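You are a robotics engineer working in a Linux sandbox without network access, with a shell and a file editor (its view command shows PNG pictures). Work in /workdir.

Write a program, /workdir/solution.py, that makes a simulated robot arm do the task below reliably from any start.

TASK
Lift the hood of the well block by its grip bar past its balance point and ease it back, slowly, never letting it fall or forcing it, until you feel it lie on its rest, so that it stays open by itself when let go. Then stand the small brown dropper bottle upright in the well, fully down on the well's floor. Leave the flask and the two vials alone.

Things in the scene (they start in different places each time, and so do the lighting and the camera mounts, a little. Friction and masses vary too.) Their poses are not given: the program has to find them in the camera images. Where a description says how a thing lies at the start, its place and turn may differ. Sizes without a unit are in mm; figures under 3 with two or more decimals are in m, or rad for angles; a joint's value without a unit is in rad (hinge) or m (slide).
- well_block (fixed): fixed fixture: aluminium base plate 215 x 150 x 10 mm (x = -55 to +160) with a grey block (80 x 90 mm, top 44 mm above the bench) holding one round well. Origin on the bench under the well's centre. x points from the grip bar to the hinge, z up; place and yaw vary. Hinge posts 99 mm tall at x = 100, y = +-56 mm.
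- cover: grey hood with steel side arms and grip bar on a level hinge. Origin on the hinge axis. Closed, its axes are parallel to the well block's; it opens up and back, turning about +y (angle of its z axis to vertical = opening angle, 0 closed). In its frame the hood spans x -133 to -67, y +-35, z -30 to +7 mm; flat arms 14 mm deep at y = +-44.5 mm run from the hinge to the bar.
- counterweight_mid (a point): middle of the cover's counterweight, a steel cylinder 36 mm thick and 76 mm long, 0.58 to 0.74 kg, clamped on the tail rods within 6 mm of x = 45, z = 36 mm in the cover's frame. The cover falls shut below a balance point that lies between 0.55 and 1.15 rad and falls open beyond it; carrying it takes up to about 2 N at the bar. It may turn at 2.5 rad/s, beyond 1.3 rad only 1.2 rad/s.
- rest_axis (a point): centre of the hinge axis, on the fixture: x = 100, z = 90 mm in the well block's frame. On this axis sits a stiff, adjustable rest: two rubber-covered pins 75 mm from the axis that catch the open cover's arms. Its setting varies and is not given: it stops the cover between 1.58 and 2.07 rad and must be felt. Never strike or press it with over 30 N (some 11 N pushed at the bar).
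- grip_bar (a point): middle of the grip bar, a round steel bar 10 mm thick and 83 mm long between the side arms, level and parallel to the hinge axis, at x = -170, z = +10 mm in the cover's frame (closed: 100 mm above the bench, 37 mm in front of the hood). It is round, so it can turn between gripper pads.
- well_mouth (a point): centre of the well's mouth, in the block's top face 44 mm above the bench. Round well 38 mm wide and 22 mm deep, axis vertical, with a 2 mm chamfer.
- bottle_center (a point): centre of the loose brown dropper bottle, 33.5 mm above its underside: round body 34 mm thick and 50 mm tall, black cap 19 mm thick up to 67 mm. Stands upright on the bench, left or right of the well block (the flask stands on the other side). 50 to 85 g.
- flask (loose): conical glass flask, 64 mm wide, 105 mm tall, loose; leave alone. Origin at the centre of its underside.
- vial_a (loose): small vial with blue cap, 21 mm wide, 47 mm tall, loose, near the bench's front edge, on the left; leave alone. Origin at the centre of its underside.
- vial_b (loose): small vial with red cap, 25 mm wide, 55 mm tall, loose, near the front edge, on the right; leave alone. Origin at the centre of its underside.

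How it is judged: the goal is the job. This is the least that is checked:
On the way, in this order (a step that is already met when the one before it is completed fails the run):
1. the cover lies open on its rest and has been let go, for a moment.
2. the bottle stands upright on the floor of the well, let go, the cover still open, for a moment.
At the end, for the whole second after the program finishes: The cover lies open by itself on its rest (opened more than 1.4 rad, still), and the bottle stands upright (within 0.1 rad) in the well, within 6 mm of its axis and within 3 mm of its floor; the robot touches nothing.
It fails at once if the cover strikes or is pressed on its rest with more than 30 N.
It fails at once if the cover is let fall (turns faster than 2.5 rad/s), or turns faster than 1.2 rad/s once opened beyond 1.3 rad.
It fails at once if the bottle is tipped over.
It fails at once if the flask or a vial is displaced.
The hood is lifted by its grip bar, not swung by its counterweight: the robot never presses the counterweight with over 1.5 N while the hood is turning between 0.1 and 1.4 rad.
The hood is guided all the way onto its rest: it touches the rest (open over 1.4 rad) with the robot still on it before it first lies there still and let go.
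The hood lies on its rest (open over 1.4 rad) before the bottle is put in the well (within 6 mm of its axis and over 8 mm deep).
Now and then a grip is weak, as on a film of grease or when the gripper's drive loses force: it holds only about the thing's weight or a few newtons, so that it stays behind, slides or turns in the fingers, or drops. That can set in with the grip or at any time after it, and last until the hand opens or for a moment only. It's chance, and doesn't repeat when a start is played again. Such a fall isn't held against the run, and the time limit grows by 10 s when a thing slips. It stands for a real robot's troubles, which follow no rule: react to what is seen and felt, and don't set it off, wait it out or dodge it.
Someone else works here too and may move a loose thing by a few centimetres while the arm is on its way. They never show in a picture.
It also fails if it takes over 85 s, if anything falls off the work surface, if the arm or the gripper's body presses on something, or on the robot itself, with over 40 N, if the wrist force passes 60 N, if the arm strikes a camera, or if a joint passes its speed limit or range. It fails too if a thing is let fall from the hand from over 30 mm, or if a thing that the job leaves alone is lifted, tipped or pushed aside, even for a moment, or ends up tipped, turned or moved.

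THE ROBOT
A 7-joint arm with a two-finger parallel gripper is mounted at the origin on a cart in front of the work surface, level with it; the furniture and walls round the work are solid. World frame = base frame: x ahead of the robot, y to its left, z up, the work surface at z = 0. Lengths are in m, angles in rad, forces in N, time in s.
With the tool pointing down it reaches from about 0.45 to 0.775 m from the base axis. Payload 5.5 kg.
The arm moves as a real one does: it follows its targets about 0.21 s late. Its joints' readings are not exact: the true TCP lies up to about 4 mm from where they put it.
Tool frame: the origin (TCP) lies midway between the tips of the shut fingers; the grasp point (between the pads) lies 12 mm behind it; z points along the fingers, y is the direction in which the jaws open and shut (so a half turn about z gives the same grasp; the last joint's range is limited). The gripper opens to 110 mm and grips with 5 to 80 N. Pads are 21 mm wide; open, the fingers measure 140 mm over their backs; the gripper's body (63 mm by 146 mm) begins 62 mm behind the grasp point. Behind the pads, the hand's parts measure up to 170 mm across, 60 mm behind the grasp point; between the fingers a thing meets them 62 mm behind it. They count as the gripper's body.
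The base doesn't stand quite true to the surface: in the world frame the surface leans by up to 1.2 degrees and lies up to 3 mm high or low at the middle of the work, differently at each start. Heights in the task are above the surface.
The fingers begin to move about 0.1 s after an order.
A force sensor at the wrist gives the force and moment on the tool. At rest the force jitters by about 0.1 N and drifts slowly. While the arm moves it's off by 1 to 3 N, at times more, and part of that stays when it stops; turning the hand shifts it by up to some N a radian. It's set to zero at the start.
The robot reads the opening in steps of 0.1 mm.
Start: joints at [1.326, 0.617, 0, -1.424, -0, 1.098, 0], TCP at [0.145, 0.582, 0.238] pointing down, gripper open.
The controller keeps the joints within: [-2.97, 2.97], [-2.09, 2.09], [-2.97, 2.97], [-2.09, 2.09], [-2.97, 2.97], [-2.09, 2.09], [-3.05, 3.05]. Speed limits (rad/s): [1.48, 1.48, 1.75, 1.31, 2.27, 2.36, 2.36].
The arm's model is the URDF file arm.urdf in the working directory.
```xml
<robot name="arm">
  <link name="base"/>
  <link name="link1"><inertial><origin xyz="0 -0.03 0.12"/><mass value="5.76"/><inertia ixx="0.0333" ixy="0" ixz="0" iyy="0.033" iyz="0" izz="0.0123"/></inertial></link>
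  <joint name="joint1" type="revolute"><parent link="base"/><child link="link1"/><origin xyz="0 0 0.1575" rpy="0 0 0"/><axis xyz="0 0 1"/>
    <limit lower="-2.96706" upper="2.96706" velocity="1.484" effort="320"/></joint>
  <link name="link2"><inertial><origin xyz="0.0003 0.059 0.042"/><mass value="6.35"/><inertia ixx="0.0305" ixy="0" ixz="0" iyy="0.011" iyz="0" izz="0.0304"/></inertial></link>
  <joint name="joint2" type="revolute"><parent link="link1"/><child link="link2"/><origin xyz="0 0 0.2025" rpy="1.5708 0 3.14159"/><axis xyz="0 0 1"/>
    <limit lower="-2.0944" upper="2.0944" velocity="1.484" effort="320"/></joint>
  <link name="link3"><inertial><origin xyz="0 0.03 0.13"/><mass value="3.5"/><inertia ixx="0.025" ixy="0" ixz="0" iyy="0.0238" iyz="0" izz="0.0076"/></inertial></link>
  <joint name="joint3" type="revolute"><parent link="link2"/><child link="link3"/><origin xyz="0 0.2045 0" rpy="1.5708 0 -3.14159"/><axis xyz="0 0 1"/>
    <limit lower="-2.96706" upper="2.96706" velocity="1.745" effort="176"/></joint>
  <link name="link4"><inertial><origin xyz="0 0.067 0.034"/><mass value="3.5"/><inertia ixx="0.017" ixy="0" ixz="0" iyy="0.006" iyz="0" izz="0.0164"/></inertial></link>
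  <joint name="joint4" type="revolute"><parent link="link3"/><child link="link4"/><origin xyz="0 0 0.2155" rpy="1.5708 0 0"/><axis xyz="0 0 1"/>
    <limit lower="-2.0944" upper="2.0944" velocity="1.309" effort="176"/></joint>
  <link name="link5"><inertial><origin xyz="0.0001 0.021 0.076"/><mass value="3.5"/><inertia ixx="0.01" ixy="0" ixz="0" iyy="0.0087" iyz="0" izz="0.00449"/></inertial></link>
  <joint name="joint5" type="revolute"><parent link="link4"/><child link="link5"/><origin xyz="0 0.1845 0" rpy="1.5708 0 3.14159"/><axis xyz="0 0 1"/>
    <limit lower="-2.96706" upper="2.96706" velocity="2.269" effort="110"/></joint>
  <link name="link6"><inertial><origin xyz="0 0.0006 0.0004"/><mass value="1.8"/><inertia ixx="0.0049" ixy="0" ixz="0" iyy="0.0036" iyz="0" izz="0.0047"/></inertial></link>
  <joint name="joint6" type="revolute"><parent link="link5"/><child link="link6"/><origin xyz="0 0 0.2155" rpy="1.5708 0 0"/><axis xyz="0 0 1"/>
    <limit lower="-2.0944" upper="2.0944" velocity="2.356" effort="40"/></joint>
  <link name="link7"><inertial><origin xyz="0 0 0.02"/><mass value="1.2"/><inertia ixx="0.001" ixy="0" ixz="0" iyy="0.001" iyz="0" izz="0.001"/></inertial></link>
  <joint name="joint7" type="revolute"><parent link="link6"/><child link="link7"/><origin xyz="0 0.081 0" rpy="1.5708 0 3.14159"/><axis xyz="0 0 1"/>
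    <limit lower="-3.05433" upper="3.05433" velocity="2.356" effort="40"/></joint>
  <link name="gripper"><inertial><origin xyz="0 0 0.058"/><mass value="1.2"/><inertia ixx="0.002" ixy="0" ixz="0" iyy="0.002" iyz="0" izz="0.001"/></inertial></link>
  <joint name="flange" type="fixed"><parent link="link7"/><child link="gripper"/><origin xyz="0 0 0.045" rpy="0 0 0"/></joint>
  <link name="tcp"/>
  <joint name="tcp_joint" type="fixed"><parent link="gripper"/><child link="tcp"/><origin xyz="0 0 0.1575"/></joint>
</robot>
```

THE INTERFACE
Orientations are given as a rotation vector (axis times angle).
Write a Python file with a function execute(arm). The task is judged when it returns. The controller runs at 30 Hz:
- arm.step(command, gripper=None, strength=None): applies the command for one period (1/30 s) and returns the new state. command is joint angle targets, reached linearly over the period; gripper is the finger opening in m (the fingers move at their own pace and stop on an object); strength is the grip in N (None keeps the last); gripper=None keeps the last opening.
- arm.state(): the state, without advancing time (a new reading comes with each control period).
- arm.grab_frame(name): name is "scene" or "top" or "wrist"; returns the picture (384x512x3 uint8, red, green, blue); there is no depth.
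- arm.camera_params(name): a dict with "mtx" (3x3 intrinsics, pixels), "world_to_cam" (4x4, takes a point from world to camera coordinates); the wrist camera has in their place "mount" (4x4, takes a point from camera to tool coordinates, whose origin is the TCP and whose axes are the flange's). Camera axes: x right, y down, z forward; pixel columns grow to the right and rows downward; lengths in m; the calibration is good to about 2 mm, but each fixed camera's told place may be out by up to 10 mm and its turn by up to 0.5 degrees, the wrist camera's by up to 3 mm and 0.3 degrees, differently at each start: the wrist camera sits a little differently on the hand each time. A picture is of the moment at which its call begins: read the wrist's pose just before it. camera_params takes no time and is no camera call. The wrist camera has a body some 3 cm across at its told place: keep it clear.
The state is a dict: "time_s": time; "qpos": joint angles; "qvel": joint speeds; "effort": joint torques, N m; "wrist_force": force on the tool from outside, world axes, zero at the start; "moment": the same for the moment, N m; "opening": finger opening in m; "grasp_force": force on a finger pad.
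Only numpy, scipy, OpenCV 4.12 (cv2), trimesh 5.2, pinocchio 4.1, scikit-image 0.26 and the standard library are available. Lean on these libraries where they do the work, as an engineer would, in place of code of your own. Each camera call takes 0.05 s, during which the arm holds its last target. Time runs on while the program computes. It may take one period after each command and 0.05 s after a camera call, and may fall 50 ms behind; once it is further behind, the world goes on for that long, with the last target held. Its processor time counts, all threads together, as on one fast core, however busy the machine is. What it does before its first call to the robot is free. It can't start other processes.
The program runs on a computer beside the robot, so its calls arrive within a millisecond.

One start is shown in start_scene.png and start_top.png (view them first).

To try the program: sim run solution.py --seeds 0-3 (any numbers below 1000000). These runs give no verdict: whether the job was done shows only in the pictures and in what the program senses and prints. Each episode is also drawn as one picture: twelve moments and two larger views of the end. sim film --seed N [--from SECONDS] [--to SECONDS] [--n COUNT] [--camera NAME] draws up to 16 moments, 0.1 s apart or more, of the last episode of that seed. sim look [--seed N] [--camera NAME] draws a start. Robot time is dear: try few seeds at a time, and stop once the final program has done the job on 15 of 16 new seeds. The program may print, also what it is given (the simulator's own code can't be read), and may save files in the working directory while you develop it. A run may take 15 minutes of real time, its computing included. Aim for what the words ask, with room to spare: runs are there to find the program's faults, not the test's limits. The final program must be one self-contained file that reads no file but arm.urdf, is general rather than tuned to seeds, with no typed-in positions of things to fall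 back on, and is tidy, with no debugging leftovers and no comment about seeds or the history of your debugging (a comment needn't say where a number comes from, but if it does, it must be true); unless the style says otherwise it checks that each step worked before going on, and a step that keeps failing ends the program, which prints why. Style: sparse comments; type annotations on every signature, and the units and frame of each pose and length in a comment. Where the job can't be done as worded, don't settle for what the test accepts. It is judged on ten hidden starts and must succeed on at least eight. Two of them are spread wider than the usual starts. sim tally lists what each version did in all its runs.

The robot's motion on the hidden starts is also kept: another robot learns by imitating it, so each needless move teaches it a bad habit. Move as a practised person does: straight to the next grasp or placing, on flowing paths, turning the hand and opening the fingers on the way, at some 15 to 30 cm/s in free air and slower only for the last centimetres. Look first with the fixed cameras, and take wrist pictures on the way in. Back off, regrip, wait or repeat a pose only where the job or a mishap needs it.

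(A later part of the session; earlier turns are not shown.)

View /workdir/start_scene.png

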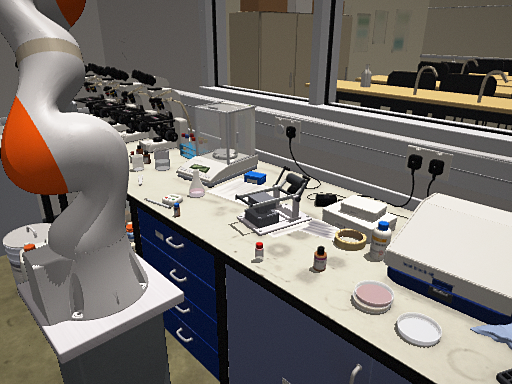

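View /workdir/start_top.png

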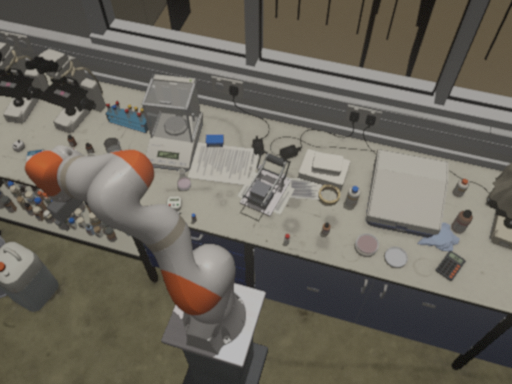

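```bash
cd /workdir; python - <<'E'
s=open('solution.py').read()
def R(a,b):
    global s
    assert s.count(a)==1,a; s=s.replace(a,b)
def B(a,b,new):
    global s
    i=s.index(a); j=s.index(b,i); s=s[:i]+new+s[j:]
R("rod((0, 0, 23.5), 17, 46, upright=True)","rod((0, 0, 24.8), 17, 49, upright=True)")
R("BOTTLE_GRASP = 0.039","BOTTLE_GRASP = 0.041")
R("BOTTLE_WIDTH = 0.034  # m","BOTTLE_WIDTH, CAP_WIDTH = 0.034, 0.019  # m")
R("BAR_GAP, BOTTLE_GAP","CREEP = 0.035  # rad/s, the cover's speed while feeling for the rest\nBAR_GAP, BOTTLE_GAP")
R('''def hand_pose(''','''def upright_on(place: Array, axis: Array) -> Array:
    """World pose at a place (m) whose z is the given axis."""
    return pose(place, (*lean_of(axis), 0))


def hand_pose(''')
R('''def cover_model(''','''def ground(block: Array, places: Array) -> Array:
    """World places (m) dropped onto the bench, or the fixture's plate or block where those are."""
    x, y, _ = apply(np.linalg.inv(block), places).T
    height = np.select([(np.abs(x) < 0.04) & (np.abs(y) < 0.045), (np.abs(x - 0.0525) < 0.1075) & (np.abs(y) < 0.075)],
                       [WELL_MOUTH, 0.010])
    return apply(block, np.c_[x, y, height])


def cover_model(''')
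R('''def rest_model(angle: float) -> list[Solid]:
    """The rest's pins and their levers when set to stop the cover at an angle (rad), in the block frame."""
    lever = arm_frame(angle + np.arcsin(12 / 75))
    return [solid for side in (-1, 1) for solid in (
        rod((-75, side * 54, 0), 5, 32, lever),
        box((-75, side * 62, -5), (0, side * 70, 5), lever, traced=False))]
''','''def lever_frame(angle: float) -> Array:
    """Block-frame pose whose -x runs to the rest's pins when they stop the cover at an angle (rad)."""
    return arm_frame(angle + np.arcsin(12 / 75))


def rest_model(angle: float) -> list[Solid]:
    """The rest's pins and their levers when they stop the cover at an angle (rad), in the block frame."""
    return [solid for side in (-1, 1) for solid in (
        rod((-75, side * 55, 0), 5, 30, lever_frame(angle)),
        box((-75, side * 62, -5), (0, side * 70, 5), lever_frame(angle)))]
''')
B("def bottle_likeness","    axes[:, 3] +=",'''def bottle_likeness(view: View, places: Array, axis: Array) -> Array:
    """How well a bottle with this axis and its underside at each world place (m) explains the picture, 0 to 1."""
    side = unit(np.cross(places - view.camera[:3, 3], axis))
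    axes = np.stack([side, np.cross(side, axis), np.broadcast_to(axis, side.shape), places], 1)
    axes = axes @ view.projection()[:, :3].T
''')
B("def search_bottle","def edge_terms",'''def find_bottle(views: list[View], block: Array) -> Array:
    """World place (m) of the bottle standing on the bench, from the fixed cameras."""
    xs, ys = 0.57 + span(0.231, 0.007), span(0.581, 0.007)
    places = ground(block, grid(xs, ys, [0]))
    scores = [bottle_likeness(view, places, Z).reshape(len(xs), -1) for view in views]
    total = np.mean([(score + 2 * cv2.dilate(score, np.ones((3, 3)))) / 3 for score in scores], 0)
    if total.max() < 0.15:
        raise Failure("the fixed cameras do not show the bottle")
    return places[cv2.GaussianBlur(total, (3, 3), 0.5).argmax()]


def fit_bottle(view: View, options: list[tuple[Array, Array]], play: float = 0.002) -> tuple[Array, float]:
    """World pose of the bottle in a wrist picture, and a score from 0 to 1.

    Each option is a set of world places (m) with an axis; the axis may be out by play (rad).
    """
    scores = [bottle_likeness(view, places, axis) for places, axis in options]
    best = int(np.argmax([score.max() for score in scores]))
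    start = upright_on(options[best][0][scores[best].argmax()], options[best][1])
    if scores[best].max() < 0.35:
        return start, 0.0
    trials = grid(span(0.006, 0.001), span(0.006, 0.001), [0], [0], [0], [0])
    if play > 0.01:
        trials = grid(*[span(0.006, 0.0015)] * 3, *[span(0.1, 0.1)] * 2, [0])
    bottle, found = fit_edges(view, bottle_model(), start, [0.005, 0.005, 0.002, play, play, 0.001], 0.0015, trials)
    return bottle, found * (0.6 + 0.4 * float(scores[best].max()))


''')
B("def sight_rest","# Motion",'''def sight_rest(view: View, block: Array, opened: float) -> float | None:
    """Least angle (rad) at which the rest's dark pins seem to stand, with the cover opened by an angle."""
    angles = np.arange(REST_RANGE[0] - 0.08, REST_RANGE[1] + 0.08, 0.005)
    eye = apply(np.linalg.inv(block), view.camera[:3, 3])
    screens = cover_model(opened) + placed(view.screens, np.linalg.inv(block))
    levers = np.array([lever_frame(angle) for angle in angles])
    contrast = np.zeros(len(angles))
    for side in (-1, 1):
        spots = grid([-0.075], side * np.linspace(0.043, 0.057, 5), [0], [1])
        spots = (levers @ spots.T).transpose(0, 2, 1)[..., :3]
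        across = unit(np.cross(spots - eye, Y))
        pixels = [view.project(apply(block, spots + shift * across)) for shift in (-0.0065, -0.0035, 0, 0.0035, 0.0065)]
        levels = np.log(np.array([sample(view.grey, p).mean(1) for p in pixels]) + 15)
        hidden = (cast(screens, eye, spots.reshape(-1, 3)).min(0) < 1).reshape(len(angles), -1).any(1)
        usable = ~hidden & view.shows(pixels[0]).all(1) & view.shows(pixels[-1]).all(1)
        contrast += usable * np.maximum(levels[[0, -1]].min(0) - levels[1:-1].max(0), 0)
    print("DBG rest", angles[contrast.argmax()].round(3), contrast.max().round(2), contrast[np.abs(angles - angles[contrast.argmax()]) > 0.05].max().round(2))
    return float(angles[np.argmax(contrast > 0.6 * contrast.max())]) if contrast.max() > 0.3 else None


def find_capped(views: list[View], block: Array) -> Array:
    """World points (m) on and under the red and blue things, such as caps, that both fixed cameras show."""
    floor = ground(block, grid(0.57 + span(0.24, 0.008), span(0.56, 0.008), [0]))
    heights = np.arange(0.03, 0.17, 0.01)
    kinds = []
    for view in views:
        vivid = view.colours[..., 2] * np.sign(view.image[..., 0].astype(np.float32) - view.image[..., 2])
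        kinds.append(sample(vivid, view.project(floor + heights[:, None, None] * Z)))
    tops = (heights[:, None] * (kinds[0] * kinds[1] > 0.15)).max(0)
    return np.vstack([floor[tops > drop] + np.outer(tops[tops > drop] - drop, Z) for drop in np.arange(0, 0.17, 0.025)])


def find_clutter(views: list[View], bottle: Array) -> tuple[Array, Array]:
    """World points (m) just above the bench round the bottle's place, and how surely each is occupied."""
    points = bottle + grid(span(0.15, 0.005), span(0.15, 0.005), [0.012])
    own, marks = [rod((0, 0, 33), 26, 80, pose(bottle), upright=True)], []
    for view in views:
        pixels = view.project(points)[None]
        grey, (brown, _, vivid) = sample(view.grey, pixels)[0], sample(view.colours, pixels)[0].T
        mark = np.max([brown, vivid, ramp(grey / np.median(grey), 0.85, 0.6)], 0)
        marks.append(np.where(cast(own, view.camera[:3, 3], points)[0] < 1, np.nan, mark))
    surety = np.nan_to_num(np.fmin(*marks))
    return points[surety > 0.1], surety[surety > 0.1]


''')
R('''    def trace(self''','''    def shows(self, pixels: Array) -> Array:
        return ((pixels > 3) & (pixels < np.array(self.image.shape[1::-1]) - 4)).all(-1)

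    def trace(self''')
R("inside = ((pixels > 3) & (pixels < np.array(view.grey.shape[::-1]) - 4)).all(1)","inside = view.shows(pixels)")
R('''class Robot:''','''def solve(aim: Array, joints: Array) -> tuple[Array, float]:
    """Joint angles (rad) for an aim near given ones, with the elbow kept up, and what they miss by (m, rad)."""
    target, joints = hand_pose(aim) @ pose(FINGERTIP * Z), joints.copy()
    for _ in range(4):
        jacobian = pin.computeFrameJacobian(MODEL, DATA, joints, TCP, pin.LOCAL_WORLD_ALIGNED)
        jacobian[:, 2] = 0
        pin.framesForwardKinematics(MODEL, DATA, joints)
        now = DATA.oMf[TCP]
        error = np.r_[target[:3, 3] - now.translation, pin.log3(target[:3, :3] @ now.rotation.T)]
        joints += jacobian.T @ np.linalg.solve(jacobian @ jacobian.T + 1e-4 * np.eye(6), error)
        joints = np.clip(joints, MODEL.lowerPositionLimit + 0.025, MODEL.upperPositionLimit - 0.025)
    return joints, float(np.linalg.norm(error))


class Robot:''')
B('''        """Head for an aim during''','''        self.joints = self.joints + change''','''        """Head for an aim during one period."""
        change = solve(aim, self.joints)[0] - self.joints
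''')
R('''    @property
    def opening''','''    @property
    def velocity(self) -> Array:
        """Of the TCP, m/s, world."""
        jacobian = pin.computeFrameJacobian(MODEL, DATA, np.array(self.state["qpos"]), TCP, pin.LOCAL_WORLD_ALIGNED)
        return jacobian[:3] @ self.state["qvel"]

    @property
    def opening''')
R('''    def halt(self)''','''    def grip(self, strength: float) -> None:
        """Shut the fingers with a force (N) and wait until they bear on something."""
        self.fingers(0.0, strength)
        for _ in range(18):
            self.hold(PERIOD)
            if self.state["grasp_force"] > 0.8 * strength:
                return

    def halt(self)''')
R('''    """Whether a falling value has passed the next of its marks, which is then struck off."""
    if marks and value < marks[0]:
        marks.pop(0)
        return True
    return False''','''    """Whether a falling value has passed any of its marks; those are struck off."""
    count = len(marks)
    marks[:] = [mark for mark in marks if mark <= value]
    return len(marks) < count''')
s=s[:s.index("class Job:")]+'''class Job:
    def __init__(self, robot: Robot) -> None:
        self.robot = robot
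        robot.calibrate_mount()
        self.first_views = robot.fixed_views()
        self.block, self.block_sightings = find_block(self.first_views)  # world pose; world places, m
        self.block_checked = False
        self.angle = 0.0  # rad, the cover's opening
        self.bottle = np.eye(4)  # world pose of the underside's centre, when last standing free
        self.held = np.eye(4)  # the bottle's pose in the hand frame
        self.capped = np.zeros((0, 3))  # m, world
        self.clutter = np.zeros((0, 3)), np.zeros(0)  # m, world; surety
        self.blocked_yaws: list[float] = []  # rad

    @property
    def up(self) -> Array:
        return self.block[:3, 2]

    def refine_block(self, view: View) -> None:
        solids = base_model() + cover_model(self.angle, traced=self.angle == 0)
        if self.block_checked:
            spread, trials = [0.003] * 3 + [0.004, 0.004, 0.01], grid(*[span(0.004, 0.001)] * 2, *[[0]] * 4)
        else:
            spread = [0.015, 0.015, 0.004, 0.008, 0.008, 0.06]
            trials = grid(span(0.027, 0.003), span(0.027, 0.003), [0], [0], [0], span(0.09, 0.03))
        block, found = fit_edges(view, solids, self.block, spread, 0.004 if self.block_checked else 0.006, trials)
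        print("DBG block", self.robot.state["time_s"], (block[:3, 3] * 1000).round(1).tolist(), pin.log3(block[:3, :3]).round(3), round(found, 2))
        if found > 0.45:
            self.block, self.block_checked = block, True

    def survey(self) -> None:
        """Align the fixed cameras by the fixture, then find the bottle and its neighbours in their pictures."""
        for name, view, place in zip(self.robot.camera_shifts, self.first_views, self.block_sightings):
            self.robot.camera_shifts[name] = np.r_[(self.block[:3, 3] - place)[:2], 0]
            view.camera = pose(self.robot.camera_shifts[name]) @ view.camera
        self.bottle = upright_on(find_bottle(self.first_views, self.block), self.up)
        self.robot.hold(PERIOD)
        self.capped = find_capped(self.first_views, self.block)
        self.robot.hold(PERIOD)
        self.clutter = find_clutter(self.first_views, self.bottle[:3, 3])
        print("DBG survey", self.bottle[:3, 3].round(3), len(self.capped))

    def back_off(self, distance: float) -> None:
        """Draw the hand back along its fingers by a distance (m)."""
        robot = self.robot
        goal = np.r_[robot.aim[:3] - distance * robot.hand[:3, 2], robot.aim[3:]]
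        Glide(robot, route(robot.aim, [], goal), 0.2, 0.05).run()

    # The cover

    def open_cover(self) -> None:
        robot = self.robot
        tilts = self.bar_tilt([0.0], -1), self.bar_tilt([1.6, 1.85, 2.1], 1)
        for _ in range(TRIES):
            if not self.reach_bar(tilts[0]):
                self.back_off(0.04)
                continue
            on_rest = self.swing_cover(tilts)
            robot.fingers(BAR_GAP, BAR_GRIP)
            if on_rest:
                return
            robot.hold(0.6)
            self.angle = self.seen_angle()
            if self.angle > 0:
                print("the cover fell open by itself")
                return
        raise Failure("the cover could not be guided onto its rest")

    def seen_angle(self) -> float:
        """Rough opening (rad) of the cover, shut or on its rest, according to the fixed cameras."""
        views, angles = self.robot.fixed_views(), (0.0, 1.6, 1.7, 1.8, 1.9, 2.0)
        shifts = grid(span(0.028, 0.004), span(0.028, 0.004), [0])
        scores = [sum(likeness(view, base_model() + cover_model(angle), self.block, shifts, 2).max() for view in views)
                  for angle in angles]
        print("DBG seen angle", np.round(scores, 2))
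        return angles[int(np.argmax(scores))]

    def bar_aim(self, angle: float, tilt: float) -> Array:
        """Aim that holds the bar at an opening angle, the fingers tilted away from the robot (rad)."""
        place = apply(self.block @ pose(HINGE, Y * angle), BAR)
        fingers_back = self.block[:3, :3] @ np.array([-np.sin(tilt), 0, np.cos(tilt)])
        # The turning bar rolls toward the fingertips on the pad that carries it, so it is taken deep.
        rolled = 0.004 * min(angle, 1.1) - 0.003
        return np.r_[place + rolled * fingers_back, lean_of(fingers_back), azimuth(self.block[:3, 1])]

    def bar_tilt(self, angles: Sequence[float], direction: int) -> float:
        """Least tilt (rad) in one direction that keeps the bar within reach at these opening angles."""
        for tilt in direction * np.arange(0, 0.7, 0.04):
            if all(within_reach(self.bar_aim(angle, tilt)) for angle in angles):
                return float(tilt)
        raise Failure("the grip bar is out of reach")

    def bar_angle(self) -> float:
        """The cover's opening (rad) if its bar is at the grasp point."""
        x, _, z = apply(np.linalg.inv(self.block), self.robot.hand[:3, 3]) - HINGE
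        return float(np.arctan2(z, -x) - np.arctan2(BAR[2], -BAR[0]))

    def reach_bar(self, tilt: float) -> bool:
        """Bring the open fingers round the shut cover's bar, the hand tilted by an angle (rad)."""
        robot, goal = self.robot, self.bar_aim(0, tilt)
        start, back = robot.aim, -hand_pose(goal)[:3, 2]
        height = float(np.clip((start[:3] - goal[:3]) @ back, 0.03, 0.13))
        vias = [goal[:3] + height * back, goal[:3] + height / 2 * back]
        if np.linalg.norm(start[:2] - goal[:2]) > 0.25:
            radius = (np.linalg.norm(start[:2]) + np.linalg.norm(goal[:2])) / 2
            vias.insert(0, np.r_[radius * unit(start[:2] + goal[:2]), start[2]])
        robot.fingers(BAR_GAP, BAR_GRIP)
        glide, marks, zero = Glide(robot, route(start, vias, goal, 0.06)), [0.125, 0.07, 0.035], robot.force
        for left in glide:
            if left > 0.03:
                zero += 0.3 * (robot.force - zero)
            if due_now(marks, left):
                self.refine_block(robot.wrist_view())
                glide.goal = self.bar_aim(0, tilt)
            if (not marks and not self.block_checked) or np.linalg.norm(robot.force - zero) > 8:
                print("the grip bar is not where it was expected")
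                robot.halt()
                return False
        robot.settle(0.001)
        return True

    def swing_cover(self, tilts: tuple[float, float]) -> bool:
        """Grip the bar and lead it along its arc until the rest is felt; tilts (rad) at the arc's ends."""
        robot, zero = self.robot, self.robot.force
        robot.grip(BAR_GRIP)
        hinge, axis = apply(self.block, HINGE), self.block[:3, 1]
        outward, sideways = Give(0.8, 0.006), Give(1.5, 0.004)
        angle = rate = usual = press = 0.0
        marks, sightings, felt = [-1.17, -1.32], [], 0
        creep_from = REST_RANGE[0] - 0.05
        while angle < REST_RANGE[1] + 0.1:
            if robot.opening < 0.007:
                print("the grip bar slipped out of the fingers")
                return False
            radial, force = unit(robot.hand[:3, 3] - hinge), robot.force - zero
            resistance = -force @ np.cross(axis, radial)
            if angle < creep_from:
                usual += 0.15 * np.clip(resistance - usual, -2, 2)
                rate = min(rate + 1.2 * PERIOD, 0.6 if angle < 1.35 else 0.45, CREEP + 3.5 * (creep_from - angle))
                if angle > 1.5 and resistance - usual > 3.5:
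                    angle = creep_from = self.bar_angle() - 0.005
                elif angle > 0.15 and resistance > 12:
                    robot.halt()
                    raise Failure("something blocks the cover before its rest")
            else:
                press = resistance - usual
                usual += 0.05 * np.clip(press, -0.5, 0.5) * (press < 1)
                rate = CREEP * np.clip(1 - press / 3, -1, 1)
                pried_open = robot.opening > 0.013 and resistance > 0
                felt = felt + 1 if press > 2 or pried_open else 0
                if felt >= 8:
                    self.angle = self.bar_angle()
                    print("DBG felt", robot.state["time_s"], round(self.angle, 3), sightings, round(outward.total, 4))
                    return True
            angle += rate * robot.tick()
            eased = angle - 0.00015 * max(press - 0.8, 0) / BAR_RADIUS
            aim = self.bar_aim(eased, np.interp(angle, (0.2, 1.5), tilts))
            aim[:3] += outward(force @ radial) * unit(aim[:3] - hinge) + sideways(force @ axis) * axis
            robot.step(aim)
            if due_now(marks, -angle):
                # Sight only tells where to slow down, and only if two pictures agree.
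                sightings.append(sight_rest(robot.wrist_view(), self.block, self.bar_angle()))
                if not marks and None not in sightings and np.ptp(sightings) < 0.04:
                    creep_from = max(creep_from, min(sightings) - 0.03)
        raise Failure("no rest was felt within its range")

    def check_cover_open(self) -> None:
        _, found = fit_edges(self.robot.wrist_view(), cover_model(self.angle), self.block, [0.003] * 3 + [0.02] * 3, 0.005)
        print("DBG stays", round(found, 2))
        if found < 0.3 and self.seen_angle() == 0:
            raise Failure("the cover did not stay open")

    # The bottle

    def stand_bottle(self) -> None:
        self.survey()
        for attempt in range(TRIES):
            if self.pick_bottle(leaving_bar=attempt == 0) and self.carry_bottle() and self.seat_bottle():
                return
            if self.recover_bottle():
                return
        raise Failure("the bottle could not be stood in the well")

    def obstacles(self) -> Array:
        """World points (m) on the open fixture and on the capped things."""
        fixture = wire_points(base_model() + cover_model(self.angle) + rest_model(self.angle))
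        return np.vstack([apply(self.block, fixture), self.capped])

    def best_route(self, routes: list[tuple[list[Array], Array, float]], solids: list[Solid]) -> Array:
        """The first of some routes (vias, goal, straight end) that keeps hand-frame solids clear, or the best."""
        obstacles, costs = self.obstacles(), []
        for vias, goal, straight in routes:
            aims, joints, misses = route(self.robot.aim, vias, goal, straight, 24), self.robot.joints, []
            for aim in aims:
                joints, miss = solve(aim, joints)
                misses.append(miss if miss > 0.001 else 0)
            room = clearance(solids, np.array([hand_pose(aim) for aim in aims]), obstacles)
            short = np.maximum(0.016 - room, 0) + misses
            costs.append(arc_lengths(aims)[-1] + 10 * short.sum())
            print("DBG route", round(costs[-1], 3), room[3:-3].min().round(3), max(misses))
            if not short[3:-3].any():
                break
        return route(self.robot.aim, *routes[int(np.argmin(costs))])

    def well_yaw(self) -> float:
        """Yaw (rad) that turns the wrist camera away from the open hood as far as the last joint allows."""
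        return min(azimuth(self.block[:3, 0]) + np.pi, azimuth(self.block[:3, 3]) + LAST_JOINT)

    def holding_aim(self, place: Array, yaw: float) -> Array:
        """Aim at a yaw (rad) that has the held bottle upright with its underside at a world place (m)."""
        pivot = np.arctan2(self.held[0, 2], -self.held[2, 2])
        turn = (hand_pose(np.r_[0, 0, 0, lean_of(self.up), yaw]) @ pose(turn=Y * pivot))[:3, :3]
        return np.r_[place - turn @ (self.held[:3, 3] * (1, 0, 1)), lean_of(-turn[:, 2]), yaw]

    def well_aim(self, height: float) -> Array:
        """Aim that has the held bottle's underside on the well's axis at a height (m, block frame)."""
        return self.holding_aim(apply(self.block, height * Z), self.well_yaw())

    def grasp_aim(self, yaw: float) -> Array:
        return np.r_[apply(self.bottle, BOTTLE_GRASP * Z), lean_of(self.bottle[:3, 2]), yaw]

    def grasp_yaw(self) -> float:
        """Yaw (rad) that keeps fingers and hand off the bottle's neighbours with little turning."""
        yaws = azimuth(self.bottle[:3, 3]) + LAST_JOINT - np.arange(0, np.pi, 0.13)
        frames = np.array([hand_pose(self.grasp_aim(yaw)) for yaw in yaws])
        room = clearance(hand_model(BOTTLE_GAP, self.robot.mount), frames, self.obstacles())
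        points, surety = self.clutter
        towards = (points - self.bottle[:3, 3])[:, :2]
        nearness = surety * ramp(np.linalg.norm(towards, axis=1), 0.085, 0.04)
        crowding = (frames[:, :2, 1] @ unit(towards).T) ** 2 @ nearness
        turning = np.abs(yaws - self.robot.aim[5]) + np.abs(yaws - self.well_yaw())
        cost = 300 * np.maximum(0.025 - room, 0) + 0.3 * turning - 0.1 * yaws
        cost += 0.2 * (crowding - crowding.min()) / max(1.0, np.ptp(crowding) / 5)
        for yaw in self.blocked_yaws:
            cost += 5 * np.cos(yaws - yaw) ** 2
        print("DBG yaw", yaws[cost.argmin()].round(2), room[cost.argmin()].round(3), crowding[::3].round(1))
        return float(yaws[cost.argmin()])

    def track_bottle(self, view: View) -> bool:
        """Update the free bottle's pose from a wrist picture; it may have been moved."""
        shifts = grid(span(0.09, 0.003), span(0.09, 0.003), [0]) @ self.block[:3, :3].T
        bottle, score = fit_bottle(view, [(self.bottle[:3, 3] + shifts, self.bottle[:3, 2])])
        print("DBG bottle", self.robot.state["time_s"], (bottle[:3, 3] * 1000).round(1).tolist(), round(score, 2))
        if score > 0.4:
            self.bottle = bottle
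        return score > 0.4

    def route_to_bottle(self, goal: Array) -> Array:
        start, back = self.robot.aim, -self.robot.hand[:3, 2]
        above = -hand_pose(goal)[:3, 2] * float(np.clip(start[2] - goal[2], 0.06, 0.13))
        arrive = [goal[:3] + above, goal[:3] + above / 2]
        if np.linalg.norm(start[:2] - goal[:2]) < 0.07:
            return route(start, arrive, goal, 0.05)
        leave = [start[:3] + 0.025 * back, start[:3] + 0.05 * back]
        middle = np.r_[(start[:2] + 2 * goal[:2]) / 3, leave[1][2]]
        detours = [middle - front * self.block[:3, 0] + rise * Z for front, rise in ((0, 0), (0.06, 0.01), (0.12, 0.03))]
        return self.best_route([([*leave, detour, *arrive], goal, 0.08) for detour in detours],
                               hand_model(BAR_GAP, self.robot.mount))

    def pick_bottle(self, leaving_bar: bool) -> bool:
        """Go to the bottle, following it with the wrist camera, and grip its body."""
        robot, start = self.robot, self.robot.aim[:3]
        glide = Glide(robot, self.route_to_bottle(self.grasp_aim(self.grasp_yaw())))
        marks, zero, planned_for = [0.17, 0.10, 0.05], robot.force, glide.goal[:2].copy()
        for left in glide:
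            if leaving_bar and np.linalg.norm(robot.hand[:3, 3] - start) > 0.025:
                leaving_bar = False
                robot.fingers(BOTTLE_GAP)
                self.check_cover_open()
            if left > 0.05:
                zero += 0.3 * (robot.force - zero)
            if due_now(marks, left):
                seen, before = self.track_bottle(robot.wrist_view()), glide.goal[:2]
                glide.goal = self.grasp_aim(glide.goal[5])
                if not marks and (not seen or np.linalg.norm(glide.goal[:2] - before) > 0.007):
                    print("the bottle is not where it was")
                    robot.halt()
                    return False
                if np.linalg.norm(glide.goal[:2] - planned_for) > 0.015:
                    glide.goal[5], planned_for = self.grasp_yaw(), glide.goal[:2]
            if np.linalg.norm(robot.force - zero) > 7:
                print("the hand met something on its way to the bottle")
                self.blocked_yaws.append(glide.goal[5])
                robot.halt()
                return False
        robot.settle(0.0015)
        robot.grip(BOTTLE_GRIP)
        self.held = np.linalg.inv(robot.hand) @ self.bottle
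        self.held[1, 3] = 0
        if abs(robot.opening - BOTTLE_WIDTH) > 0.003:
            print("the fingers did not close on the bottle's body")
            return False
        return True

    def check_hold(self, view: View) -> bool:
        """Update the bottle's pose in the hand from a wrist picture; False if it has slipped."""
        hand = view.camera @ np.linalg.inv(self.robot.mount)
        start = upright_on(apply(hand, self.held[:3, 3]), hand[:3, :3] @ self.held[:3, 2])
        start[:3, :3] = np.c_[np.cross(hand[:3, 1], start[:3, 2]), hand[:3, 1], start[:3, 2]]
        seen, found = fit_edges(view, bottle_model(), start, [0.002, 0.001, 0.0004, 0.002, 0.003, 0.001], 0.0015)
        slipped, first = False, found
        if found < 0.65:
            trials = grid(span(0.018, 0.0015), [0], np.arange(-0.03, 0.012, 0.0015), [0], span(0.3, 0.075), [0])
            moved, better = fit_edges(view, bottle_model(), start, [0.01, 0.001, 0.01, 0.002, 0.1, 0.001], 0.0015, trials)
            if better > found + 0.1:
                seen, found, slipped = moved, better, np.linalg.norm(moved[:3, 3] - start[:3, 3]) > 0.004
        print("DBG held", self.robot.state["time_s"], (apply(np.linalg.inv(hand), seen[:3, 3]) * 1000).round(1), (hand[:3, 0] @ seen[:3, 2]).round(3), round(first, 2), round(found, 2))
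        if found > 0.45:
            self.held = np.linalg.inv(hand) @ seen
        return not slipped

    def sight_well(self) -> None:
        view = self.robot.wrist_view()
        self.check_hold(view)
        view.screens += placed(bottle_model(), self.robot.hand @ self.held)
        self.refine_block(view)

    def route_to_well(self, goal: Array) -> Array:
        start = self.robot.aim
        x, y, _ = apply(np.linalg.inv(self.block), start[:3])
        routes = []
        for rise, ahead in itertools.product((0.028, 0.06), (0.6 * x, min(0.3 * x, 0), -0.04)):
            level = goal[2] + rise
            middle = np.r_[apply(self.block, (ahead, 0.6 * y, 0))[:2], level]
            vias = [np.r_[start[:2], (start[2] + level) / 2], np.r_[start[:2], level], middle,
                    *(goal[:3] + share * rise * self.up for share in (1, 0.8, 0.4))]
            routes.append((vias, goal, 0.06))
        return self.best_route(routes, hand_model(BOTTLE_WIDTH, self.robot.mount) + placed(bottle_model(), self.held))

    def carry_bottle(self) -> bool:
        """Carry the gripped bottle to just above the well's mouth, watching that it stays put in the hand."""
        robot, start, hover = self.robot, self.robot.aim, WELL_MOUTH + 0.006
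        glide = Glide(robot, self.route_to_well(self.well_aim(hover)), 0.24)
        marks, sighted, width, zero = [glide.lengths[-1] - 0.05, 0.11], False, robot.opening, robot.force
        for left in glide:
            zero += 0.1 * (robot.force - zero)
            if robot.opening < CAP_WIDTH - 0.004:
                print("the bottle slipped out of the fingers")
                robot.halt()
                return False
            if due_now(marks, left) or abs(robot.opening - width) > 0.006:
                width = robot.opening
                if not self.check_hold(robot.wrist_view()) and np.linalg.norm(robot.aim[:2] - start[:2]) < 0.05:
                    print("the bottle slides in the fingers")
                    robot.halt()
                    self.set_down(self.bottle[:3, 3], robot.aim[5])
                    return False
                glide.goal = self.well_aim(hover)
            # Sideways motion smears the picture, so the well is sighted once the hand only sinks.
            if not sighted and (left == 0 or (left < 0.025 and np.linalg.norm(robot.velocity[:2]) < 0.02)):
                sighted = True
                self.sight_well()
                glide.goal = self.well_aim(hover)
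            if np.linalg.norm(robot.force - zero) > 9:
                print("the bottle met something on its way")
                robot.halt()
                self.back_off(0.02)
                self.check_hold(robot.wrist_view())
                Glide(robot, route(robot.aim, [self.well_aim(hover + 0.03)[:3]], self.well_aim(hover)), 0.1).run()
                break
        return True

    def feel_down(self, floor: Array) -> tuple[float, Array]:
        """Lower the held bottle toward a world place (m) until it bears on something.

        Returns the underside's height (m) above that place and the sideways push (N, world) felt on the way.
        """
        robot, start, zero = self.robot, self.robot.aim, self.robot.force
        axes, gives = self.block[:3, :3].T, [Give(1.0, 0.005), Give(1.0, 0.005)]
        sunk, felt, push = 0.0, 0, np.zeros(3)
        for _ in range(round(6 / PERIOD)):
            height, ordered = ((apply(hand, self.held[:3, 3]) - floor) @ self.up
                               for hand in (robot.hand, hand_pose(robot.aim)))
            force = axes @ (robot.force - zero)
            if np.linalg.norm(force) < 1.5:
                zero += 0.05 * (robot.force - zero)
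            felt = felt + 1 if force[2] > 2.5 else 0
            if felt >= (4 if height < 0.004 else 12) or height < -0.005:
                break
            if force[2] > 2.5 and np.linalg.norm(force[:2]) > np.linalg.norm(push):
                push = force[:2] @ axes[:2]
            sunk += np.clip(3.5 * ordered + 0.001, 0.004, 0.028) * np.clip(1 - force[2] / 5, -0.3, 1) * robot.tick()
            shift = [gives[0](force[0]), gives[1](force[1]), 0.00004 * max(force[2] - 2, 0) - sunk]
            robot.step(start + np.r_[shift @ axes, 0, 0, 0])
        print("DBG down", robot.state["time_s"], round(height, 4), felt, push.round(1))
        return float(height), push

    def set_down(self, place: Array, yaw: float) -> None:
        """Stand the held bottle at a world place (m), the hand at a yaw (rad)."""
        goal = self.holding_aim(place + 0.008 * self.up, yaw)
        Glide(self.robot, route(self.robot.aim, [np.r_[goal[:2], max(self.robot.aim[2], goal[2])]], goal), 0.15).run()
        self.feel_down(place)

    def let_go(self) -> None:
        """Open the fingers and draw them back past the bottle's cap."""
        self.robot.fingers(BOTTLE_GAP)
        self.robot.hold(0.15)
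        self.back_off(0.06)

    def seat_bottle(self) -> bool:
        """Lower the bottle to the well's floor, let go and see that it stands there."""
        robot = self.robot
        for _ in range(TRIES):
            height, push = self.feel_down(apply(self.block, WELL_FLOOR * Z))
            if height < 0.006:
                self.let_go()
                return self.seen_in_well(robot.wrist_view())
            self.check_hold(robot.wrist_view())
            if apply(np.linalg.inv(self.block) @ robot.hand, self.held[:3, 3])[2] < WELL_FLOOR + 0.004:
                continue
            print("the bottle caught on the well's mouth")
            Glide(robot, route(robot.aim, [], self.well_aim(WELL_MOUTH + 0.005))).run()
            robot.settle(0.001)
            self.sight_well()
            nudged = self.well_aim(WELL_MOUTH + 0.003) + np.r_[0.001 * unit(push), 0, 0, 0]
            Glide(robot, route(robot.aim, [], nudged)).run()
        raise Failure("the bottle will not go down into the well")

    def seen_in_well(self, view: View) -> bool:
        """Whether a wrist picture shows the bottle upright on the well's floor."""
        view = View(view.image, view.matrix, view.camera, view.screens + placed(base_model(), self.block))
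        trials = grid(*[span(0.003, 0.001)] * 2, [0], [0], [0], [0])
        bottle, found = fit_edges(view, bottle_model(), self.block @ pose(WELL_FLOOR * Z),
                                  [0.002] * 3 + [0.02] * 3, 0.0015, trials)
        score = bottle_likeness(view, bottle[None, :3, 3], self.up)[0]
        print("DBG final", (apply(np.linalg.inv(self.block), bottle[:3, 3]) * 1000).round(1), round(found, 2), round(score, 2))
        return found > 0.55 and score > 0.4

    def recover_bottle(self) -> bool:
        """After a mishap, free the fingers and find the bottle anew; True if it stands in the well."""
        robot = self.robot
        robot.fingers(BOTTLE_GAP)
        robot.hold(0.2)
        rise = max(self.bottle[2, 3] + 0.1 - robot.aim[2], 0)
        for distance in (rise, 0.09):
            if distance > 0.005:
                self.back_off(distance)
            robot.settle(0.002)
            view = robot.wrist_view()
            if self.seen_in_well(view):
                return True
            if self.locate_bottle(view):
                return False
        self.bottle = upright_on(find_bottle(robot.fixed_views(), self.block), self.up)
        return False

    def locate_bottle(self, view: View) -> bool:
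        """Look below the hand for the bottle, standing or leaning in the well's mouth."""
        places = ground(self.block, self.robot.hand[:3, 3] + grid(span(0.18, 0.004), span(0.18, 0.004), [0]))
        mouth = apply(self.block, grid(span(0.008, 0.002), span(0.008, 0.002), [0.036, 0.04]))
        around = [self.block[:3, :3] @ (np.cos(a), np.sin(a), 0) for a in np.arange(0, 2 * np.pi, np.pi / 12)]
        fits = [fit_bottle(view, [(places, self.up)]),
                fit_bottle(view, [(mouth, unit(self.up + lean * way)) for lean in (0.2, 0.4) for way in around], 0.1)]
        print("DBG locate", [((f[0][:3, 3] * 1000).round(), f[0][:3, 2].round(2), round(f[1], 2)) for f in fits])
        bottle, score = max(fits, key=lambda fit: fit[1])
        if score > 0.5:
            self.bottle = bottle
        return score > 0.5


def execute(arm: Any) -> None:
    try:
        job = Job(Robot(arm))
        job.open_cover()
        job.stand_bottle()
        print("done: the cover lies on its rest and the bottle stands in the well")
    except Failure as failure:
        print(f"stopped: {failure}")
'''
B("def overreach","# Solid models",'''def within_reach(aim: Array) -> bool:
    return bool(REACH[0] < np.linalg.norm(apply(hand_pose(aim), -WRIST_BACK * Z) - SHOULDER) < REACH[1])


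''')
R("LAST_JOINT = 2.98","LAST_JOINT = 2.95")
open('solution.py','w').write(s)
E
cat > dev/t7.py <<'E'
from rep import *
import time
S.print=lambda *a:print('   ',*a) if a[0] in('DBG rest','DBG yaw','DBG held','DBG final','DBG locate') else None
ims=[]
for tag in FELT:
    j=job(tag); print(tag,FELT[tag]); j.robot.hold=lambda s:None
    for i in (6,7): v=j.view(i); t=time.process_time(); print(sight_rest(v,j.block,j.bar_angle()),time.process_time()-t)
    j.angle=FELT[tag]; t=time.process_time(); j.survey(); print('survey',time.process_time()-t); j.robot.aim[5]=1.4
    b=j.bottle[:3,3].copy(); yaw=j.grasp_yaw()
    for i in (8,9,10): j.track_bottle(j.view(i))
    j.held=pose((0,0,.039),X*np.pi)
    for i in (11,12,13): j.check_hold(j.view(i))
    j.refine_block(j.view(13)); v=j.view(14); j.seen_in_well(v); j.locate_bottle(v)
    sys.path.insert(0,'dev'); from rect import rect
    v=j.first_views[0]; im=rect(v.image,{'mtx':v.matrix,'world_to_cam':np.linalg.inv(v.camera)},y0=-.6,y1=.6,res=.00125)
    px=lambda p:(int((.6-p[1])/.00125),int((1-p[0])/.00125))
    for p,s in zip(*j.clutter): cv2.circle(im,px(p),1,(int(255*s),int(255*s),0),-1)
    for p in j.capped[np.argsort(j.capped[:,2])]: cv2.circle(im,px(p),2,(255,0,min(255,int(p[2]*1800))),-1)
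    d=np.array([-np.sin(yaw),np.cos(yaw),0])*.04; cv2.line(im,px(b-d),px(b+d),(0,255,0),2); ims.append(im[100:])
sheet(ims,2)
E
OMP_NUM_THREADS=1 python dev/t7.py
```

View /workdir/pics/r.png

```text
0.138747 1.824
    DBG rest 1.85 1.11 0.01
1.8099999999999934 0.00456921900000018
    DBG rest 1.835 2.58 0.0
1.8099999999999934 0.004268493000000095
survey 0.082626211
    DBG yaw 1.44 0.068 [ 8.1 10.4  9.9  6.8  3.   0.7  1.1  4.1  7.9]
    DBG held 20.15 [ 0.7 -0.4 39.4] -0.001 0.73 0.73
    DBG held 21.2667 [ 0.8 -0.5 39.7] -0.0 0.7 0.7
    DBG held 21.65 [ 0.9 -0.6 39.8] 0.001 0.77 0.77
    DBG final [ 1.2 -0.6 19.1] 0.71 0.83
    DBG locate [(array([517.,  18.,  43.]), array([-0.01, -0.01,  1.  ]), 0.36), (array([520.,  18.,  37.]), array([-0.15, -0.03,  0.99]), 0.52)]
0.167578 1.658
    DBG rest 1.665 1.43 0.0
1.644999999999997 0.005293411999999886
    DBG rest 1.65 1.68 0.05
1.639999999999997 0.005287532000000095
survey 0.04963769600000001
    DBG yaw 2.35 0.141 [1.3 2.4 3.  2.8 2.  0.9 0.3 0.4 1.3]
    DBG held 15.4667 [ 1.2 -0.7 42. ] 0.003 0.64 0.82
    DBG held 16.55 [ 1.3 -1.  42.1] 0.004 0.81 0.81
    DBG held 16.9667 [ 1.4 -1.  42.2] 0.004 0.84 0.84
    DBG final [ 0.2 -0.1 20. ] 0.71 0.81
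    DBG locate [(array([507., -10.,  47.]), array([0.01, 0.  , 1.  ]), 0.39), (array([517.,  -7.,  41.]), array([-0.31, -0.11,  0.94]), 0.44)]
0.140609 1.674
    DBG rest 1.69 2.31 0.0
1.6649999999999965 0.005242591000000019
    DBG rest 1.675 2.37 0.0
1.6599999999999966 0.005683528999999687
survey 0.04997525299999994
    DBG yaw 3.34 0.059 [0.6 2.  4.6 6.9 7.6 6.2 3.6 1.3 0.6]
    DBG held 15.275 [ 0.2 -0.2 39.9] -0.003 0.7 0.7
    DBG held 15.7583 [ 0.6 -0.4 40.6] -0.004 0.79 0.79
    DBG held 16.175 [ 1.  -0.4 41. ] -0.005 0.79 0.79
    DBG final [ 1.4  0.4 18.8] 0.81 0.69
    DBG locate [(array([559., 140.,  46.]), array([-0.02, -0.01,  1.  ]), 0.31), (array([565., 140.,  35.]), array([-0.24, -0.02,  0.97]), 0.48)]
0.135405 1.831
    DBG rest 1.86 1.31 0.02
1.8399999999999928 0.005180048000000159
    DBG rest 1.85 2.75 0.0
1.8349999999999929 0.0047566549999999985
survey 0.0474720500000001
    DBG yaw 2.44 0.078 [0. 0. 0. 0. 0. 0. 0. 0. 0.]
    DBG held 20.9083 [ 0.2 -0.5 39.2] -0.0 0.9 0.9
    DBG held 22.3583 [ 0.5 -0.7 39.4] -0.0 0.92 0.92
    DBG held 22.775 [ 0.5 -0.8 39.6] 0.0 0.92 0.92
    DBG final [ 1.   0.  18.9] 0.78 0.82
    DBG locate [(array([567., 141.,  43.]), array([-0.  ,  0.01,  1.  ]), 0.35), (array([562., 142.,  41.]), array([-0.15,  0.02,  0.99]), 0.45)]
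0.144930 1.744
    DBG rest 1.785 0.47 0.0
1.7549999999999946 0.005536294999999747
    DBG rest 1.755 1.17 0.05
1.7399999999999949 0.004702975999999914
survey 0.05178727200000033
    DBG yaw 2.55 0.104 [3.9 6.9 9.4 9.8 8.  5.  2.5 2.  3.8]
    DBG held 17.75 [ 0.7 -0.3 39.5] -0.001 0.79 0.79
    DBG held 18.7333 [ 1.1 -0.5 40. ] -0.002 0.81 0.81
    DBG held 19.15 [ 1.2 -0.6 40.2] -0.001 0.83 0.83
    DBG final [ 0.1  1.2 20.8] 0.78 0.81
    DBG locate [(array([553.,  43.,  42.]), array([0.01, 0.01, 1.  ]), 0.34), (array([567.,  46.,  38.]), array([-0.32, -0.05,  0.95]), 0.6)]
0.133845 1.979
    DBG rest 1.98 1.33 0.71
1.96999999999999 0.005042977000000448
    DBG rest 1.975 2.22 0.13
1.9549999999999903 0.0043156229999992135
survey 0.046351890000000395
    DBG yaw 1.37 0.178 [1.3 2.8 4.2 4.7 4.  2.6 1.1 0.6 1.2]
    DBG held 25.5083 [ 1.  -0.2 39.6] -0.001 0.74 0.74
    DBG held 27.1917 [ 1.2 -0.5 40.2] -0.001 0.84 0.84
    DBG held 27.575 [ 1.4 -0.6 40.5] 0.0 0.79 0.79
    DBG final [ 1.  -0.6 20.5] 0.85 0.82
    DBG locate [(array([497., -39.,  44.]), array([ 0.01, -0.01,  1.  ]), 0.41), (array([510., -37.,  39.]), array([-0.29, -0.05,  0.95]), 0.54)]
0.145404 1.689
    DBG rest 1.74 1.14 0.01
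1.729999999999995 0.0049982770000003285
    DBG rest 1.715 1.52 0.0
1.7049999999999956 0.005019832000000335
survey 0.048939829000000046
    DBG yaw -0.22 0.015 [40.6 38.7 36.1 34.4 34.5 36.4 39.  40.8 40.7]
    DBG held 16.4083 [ 0.8 -0.8 38.3] 0.002 0.77 0.77
    DBG held 18.325 [-1.  -0.7 38.8] 0.002 0.69 0.69
    DBG held 18.7417 [-0.8 -0.7 39.2] 0.001 0.71 0.71
    DBG final [-2.1 -3.1 22.2] 0.35 0.35
    DBG locate [(array([510.,  96.,  39.]), array([-0.02,  0.01,  1.  ]), 0.27), (array([491., 113.,  32.]), array([ 0.42, -0.37,  0.83]), 0.85)]
0.160426 2.009
    DBG rest 2.065 0.69 0.64
1.9999999999999893 0.005520404999999506
    DBG rest 2.025 1.96 0.5
1.9899999999999896 0.0054697799999994245
survey 0.052885264000000376
    DBG yaw 1.43 0.148 [12.3 20.1 23.5 20.7 13.2  5.3  1.7  4.4 11.8]
    DBG held 26.2083 [ 0.8 -0.1 39.8] -0.002 0.69 0.69
    DBG held 27.5917 [ 1.  -0.3 40.5] -0.003 0.75 0.75
    DBG held 28.0083 [ 1.3 -0.4 40.9] -0.003 0.78 0.78
    DBG final [ 1.   0.8 19.7] 0.78 0.73
    DBG locate [(array([572.,  19.,  46.]), array([-0.02,  0.01,  1.  ]), 0.37), (array([583.,  18.,  36.]), array([-0.2 ,  0.03,  0.98]), 0.44)]
```

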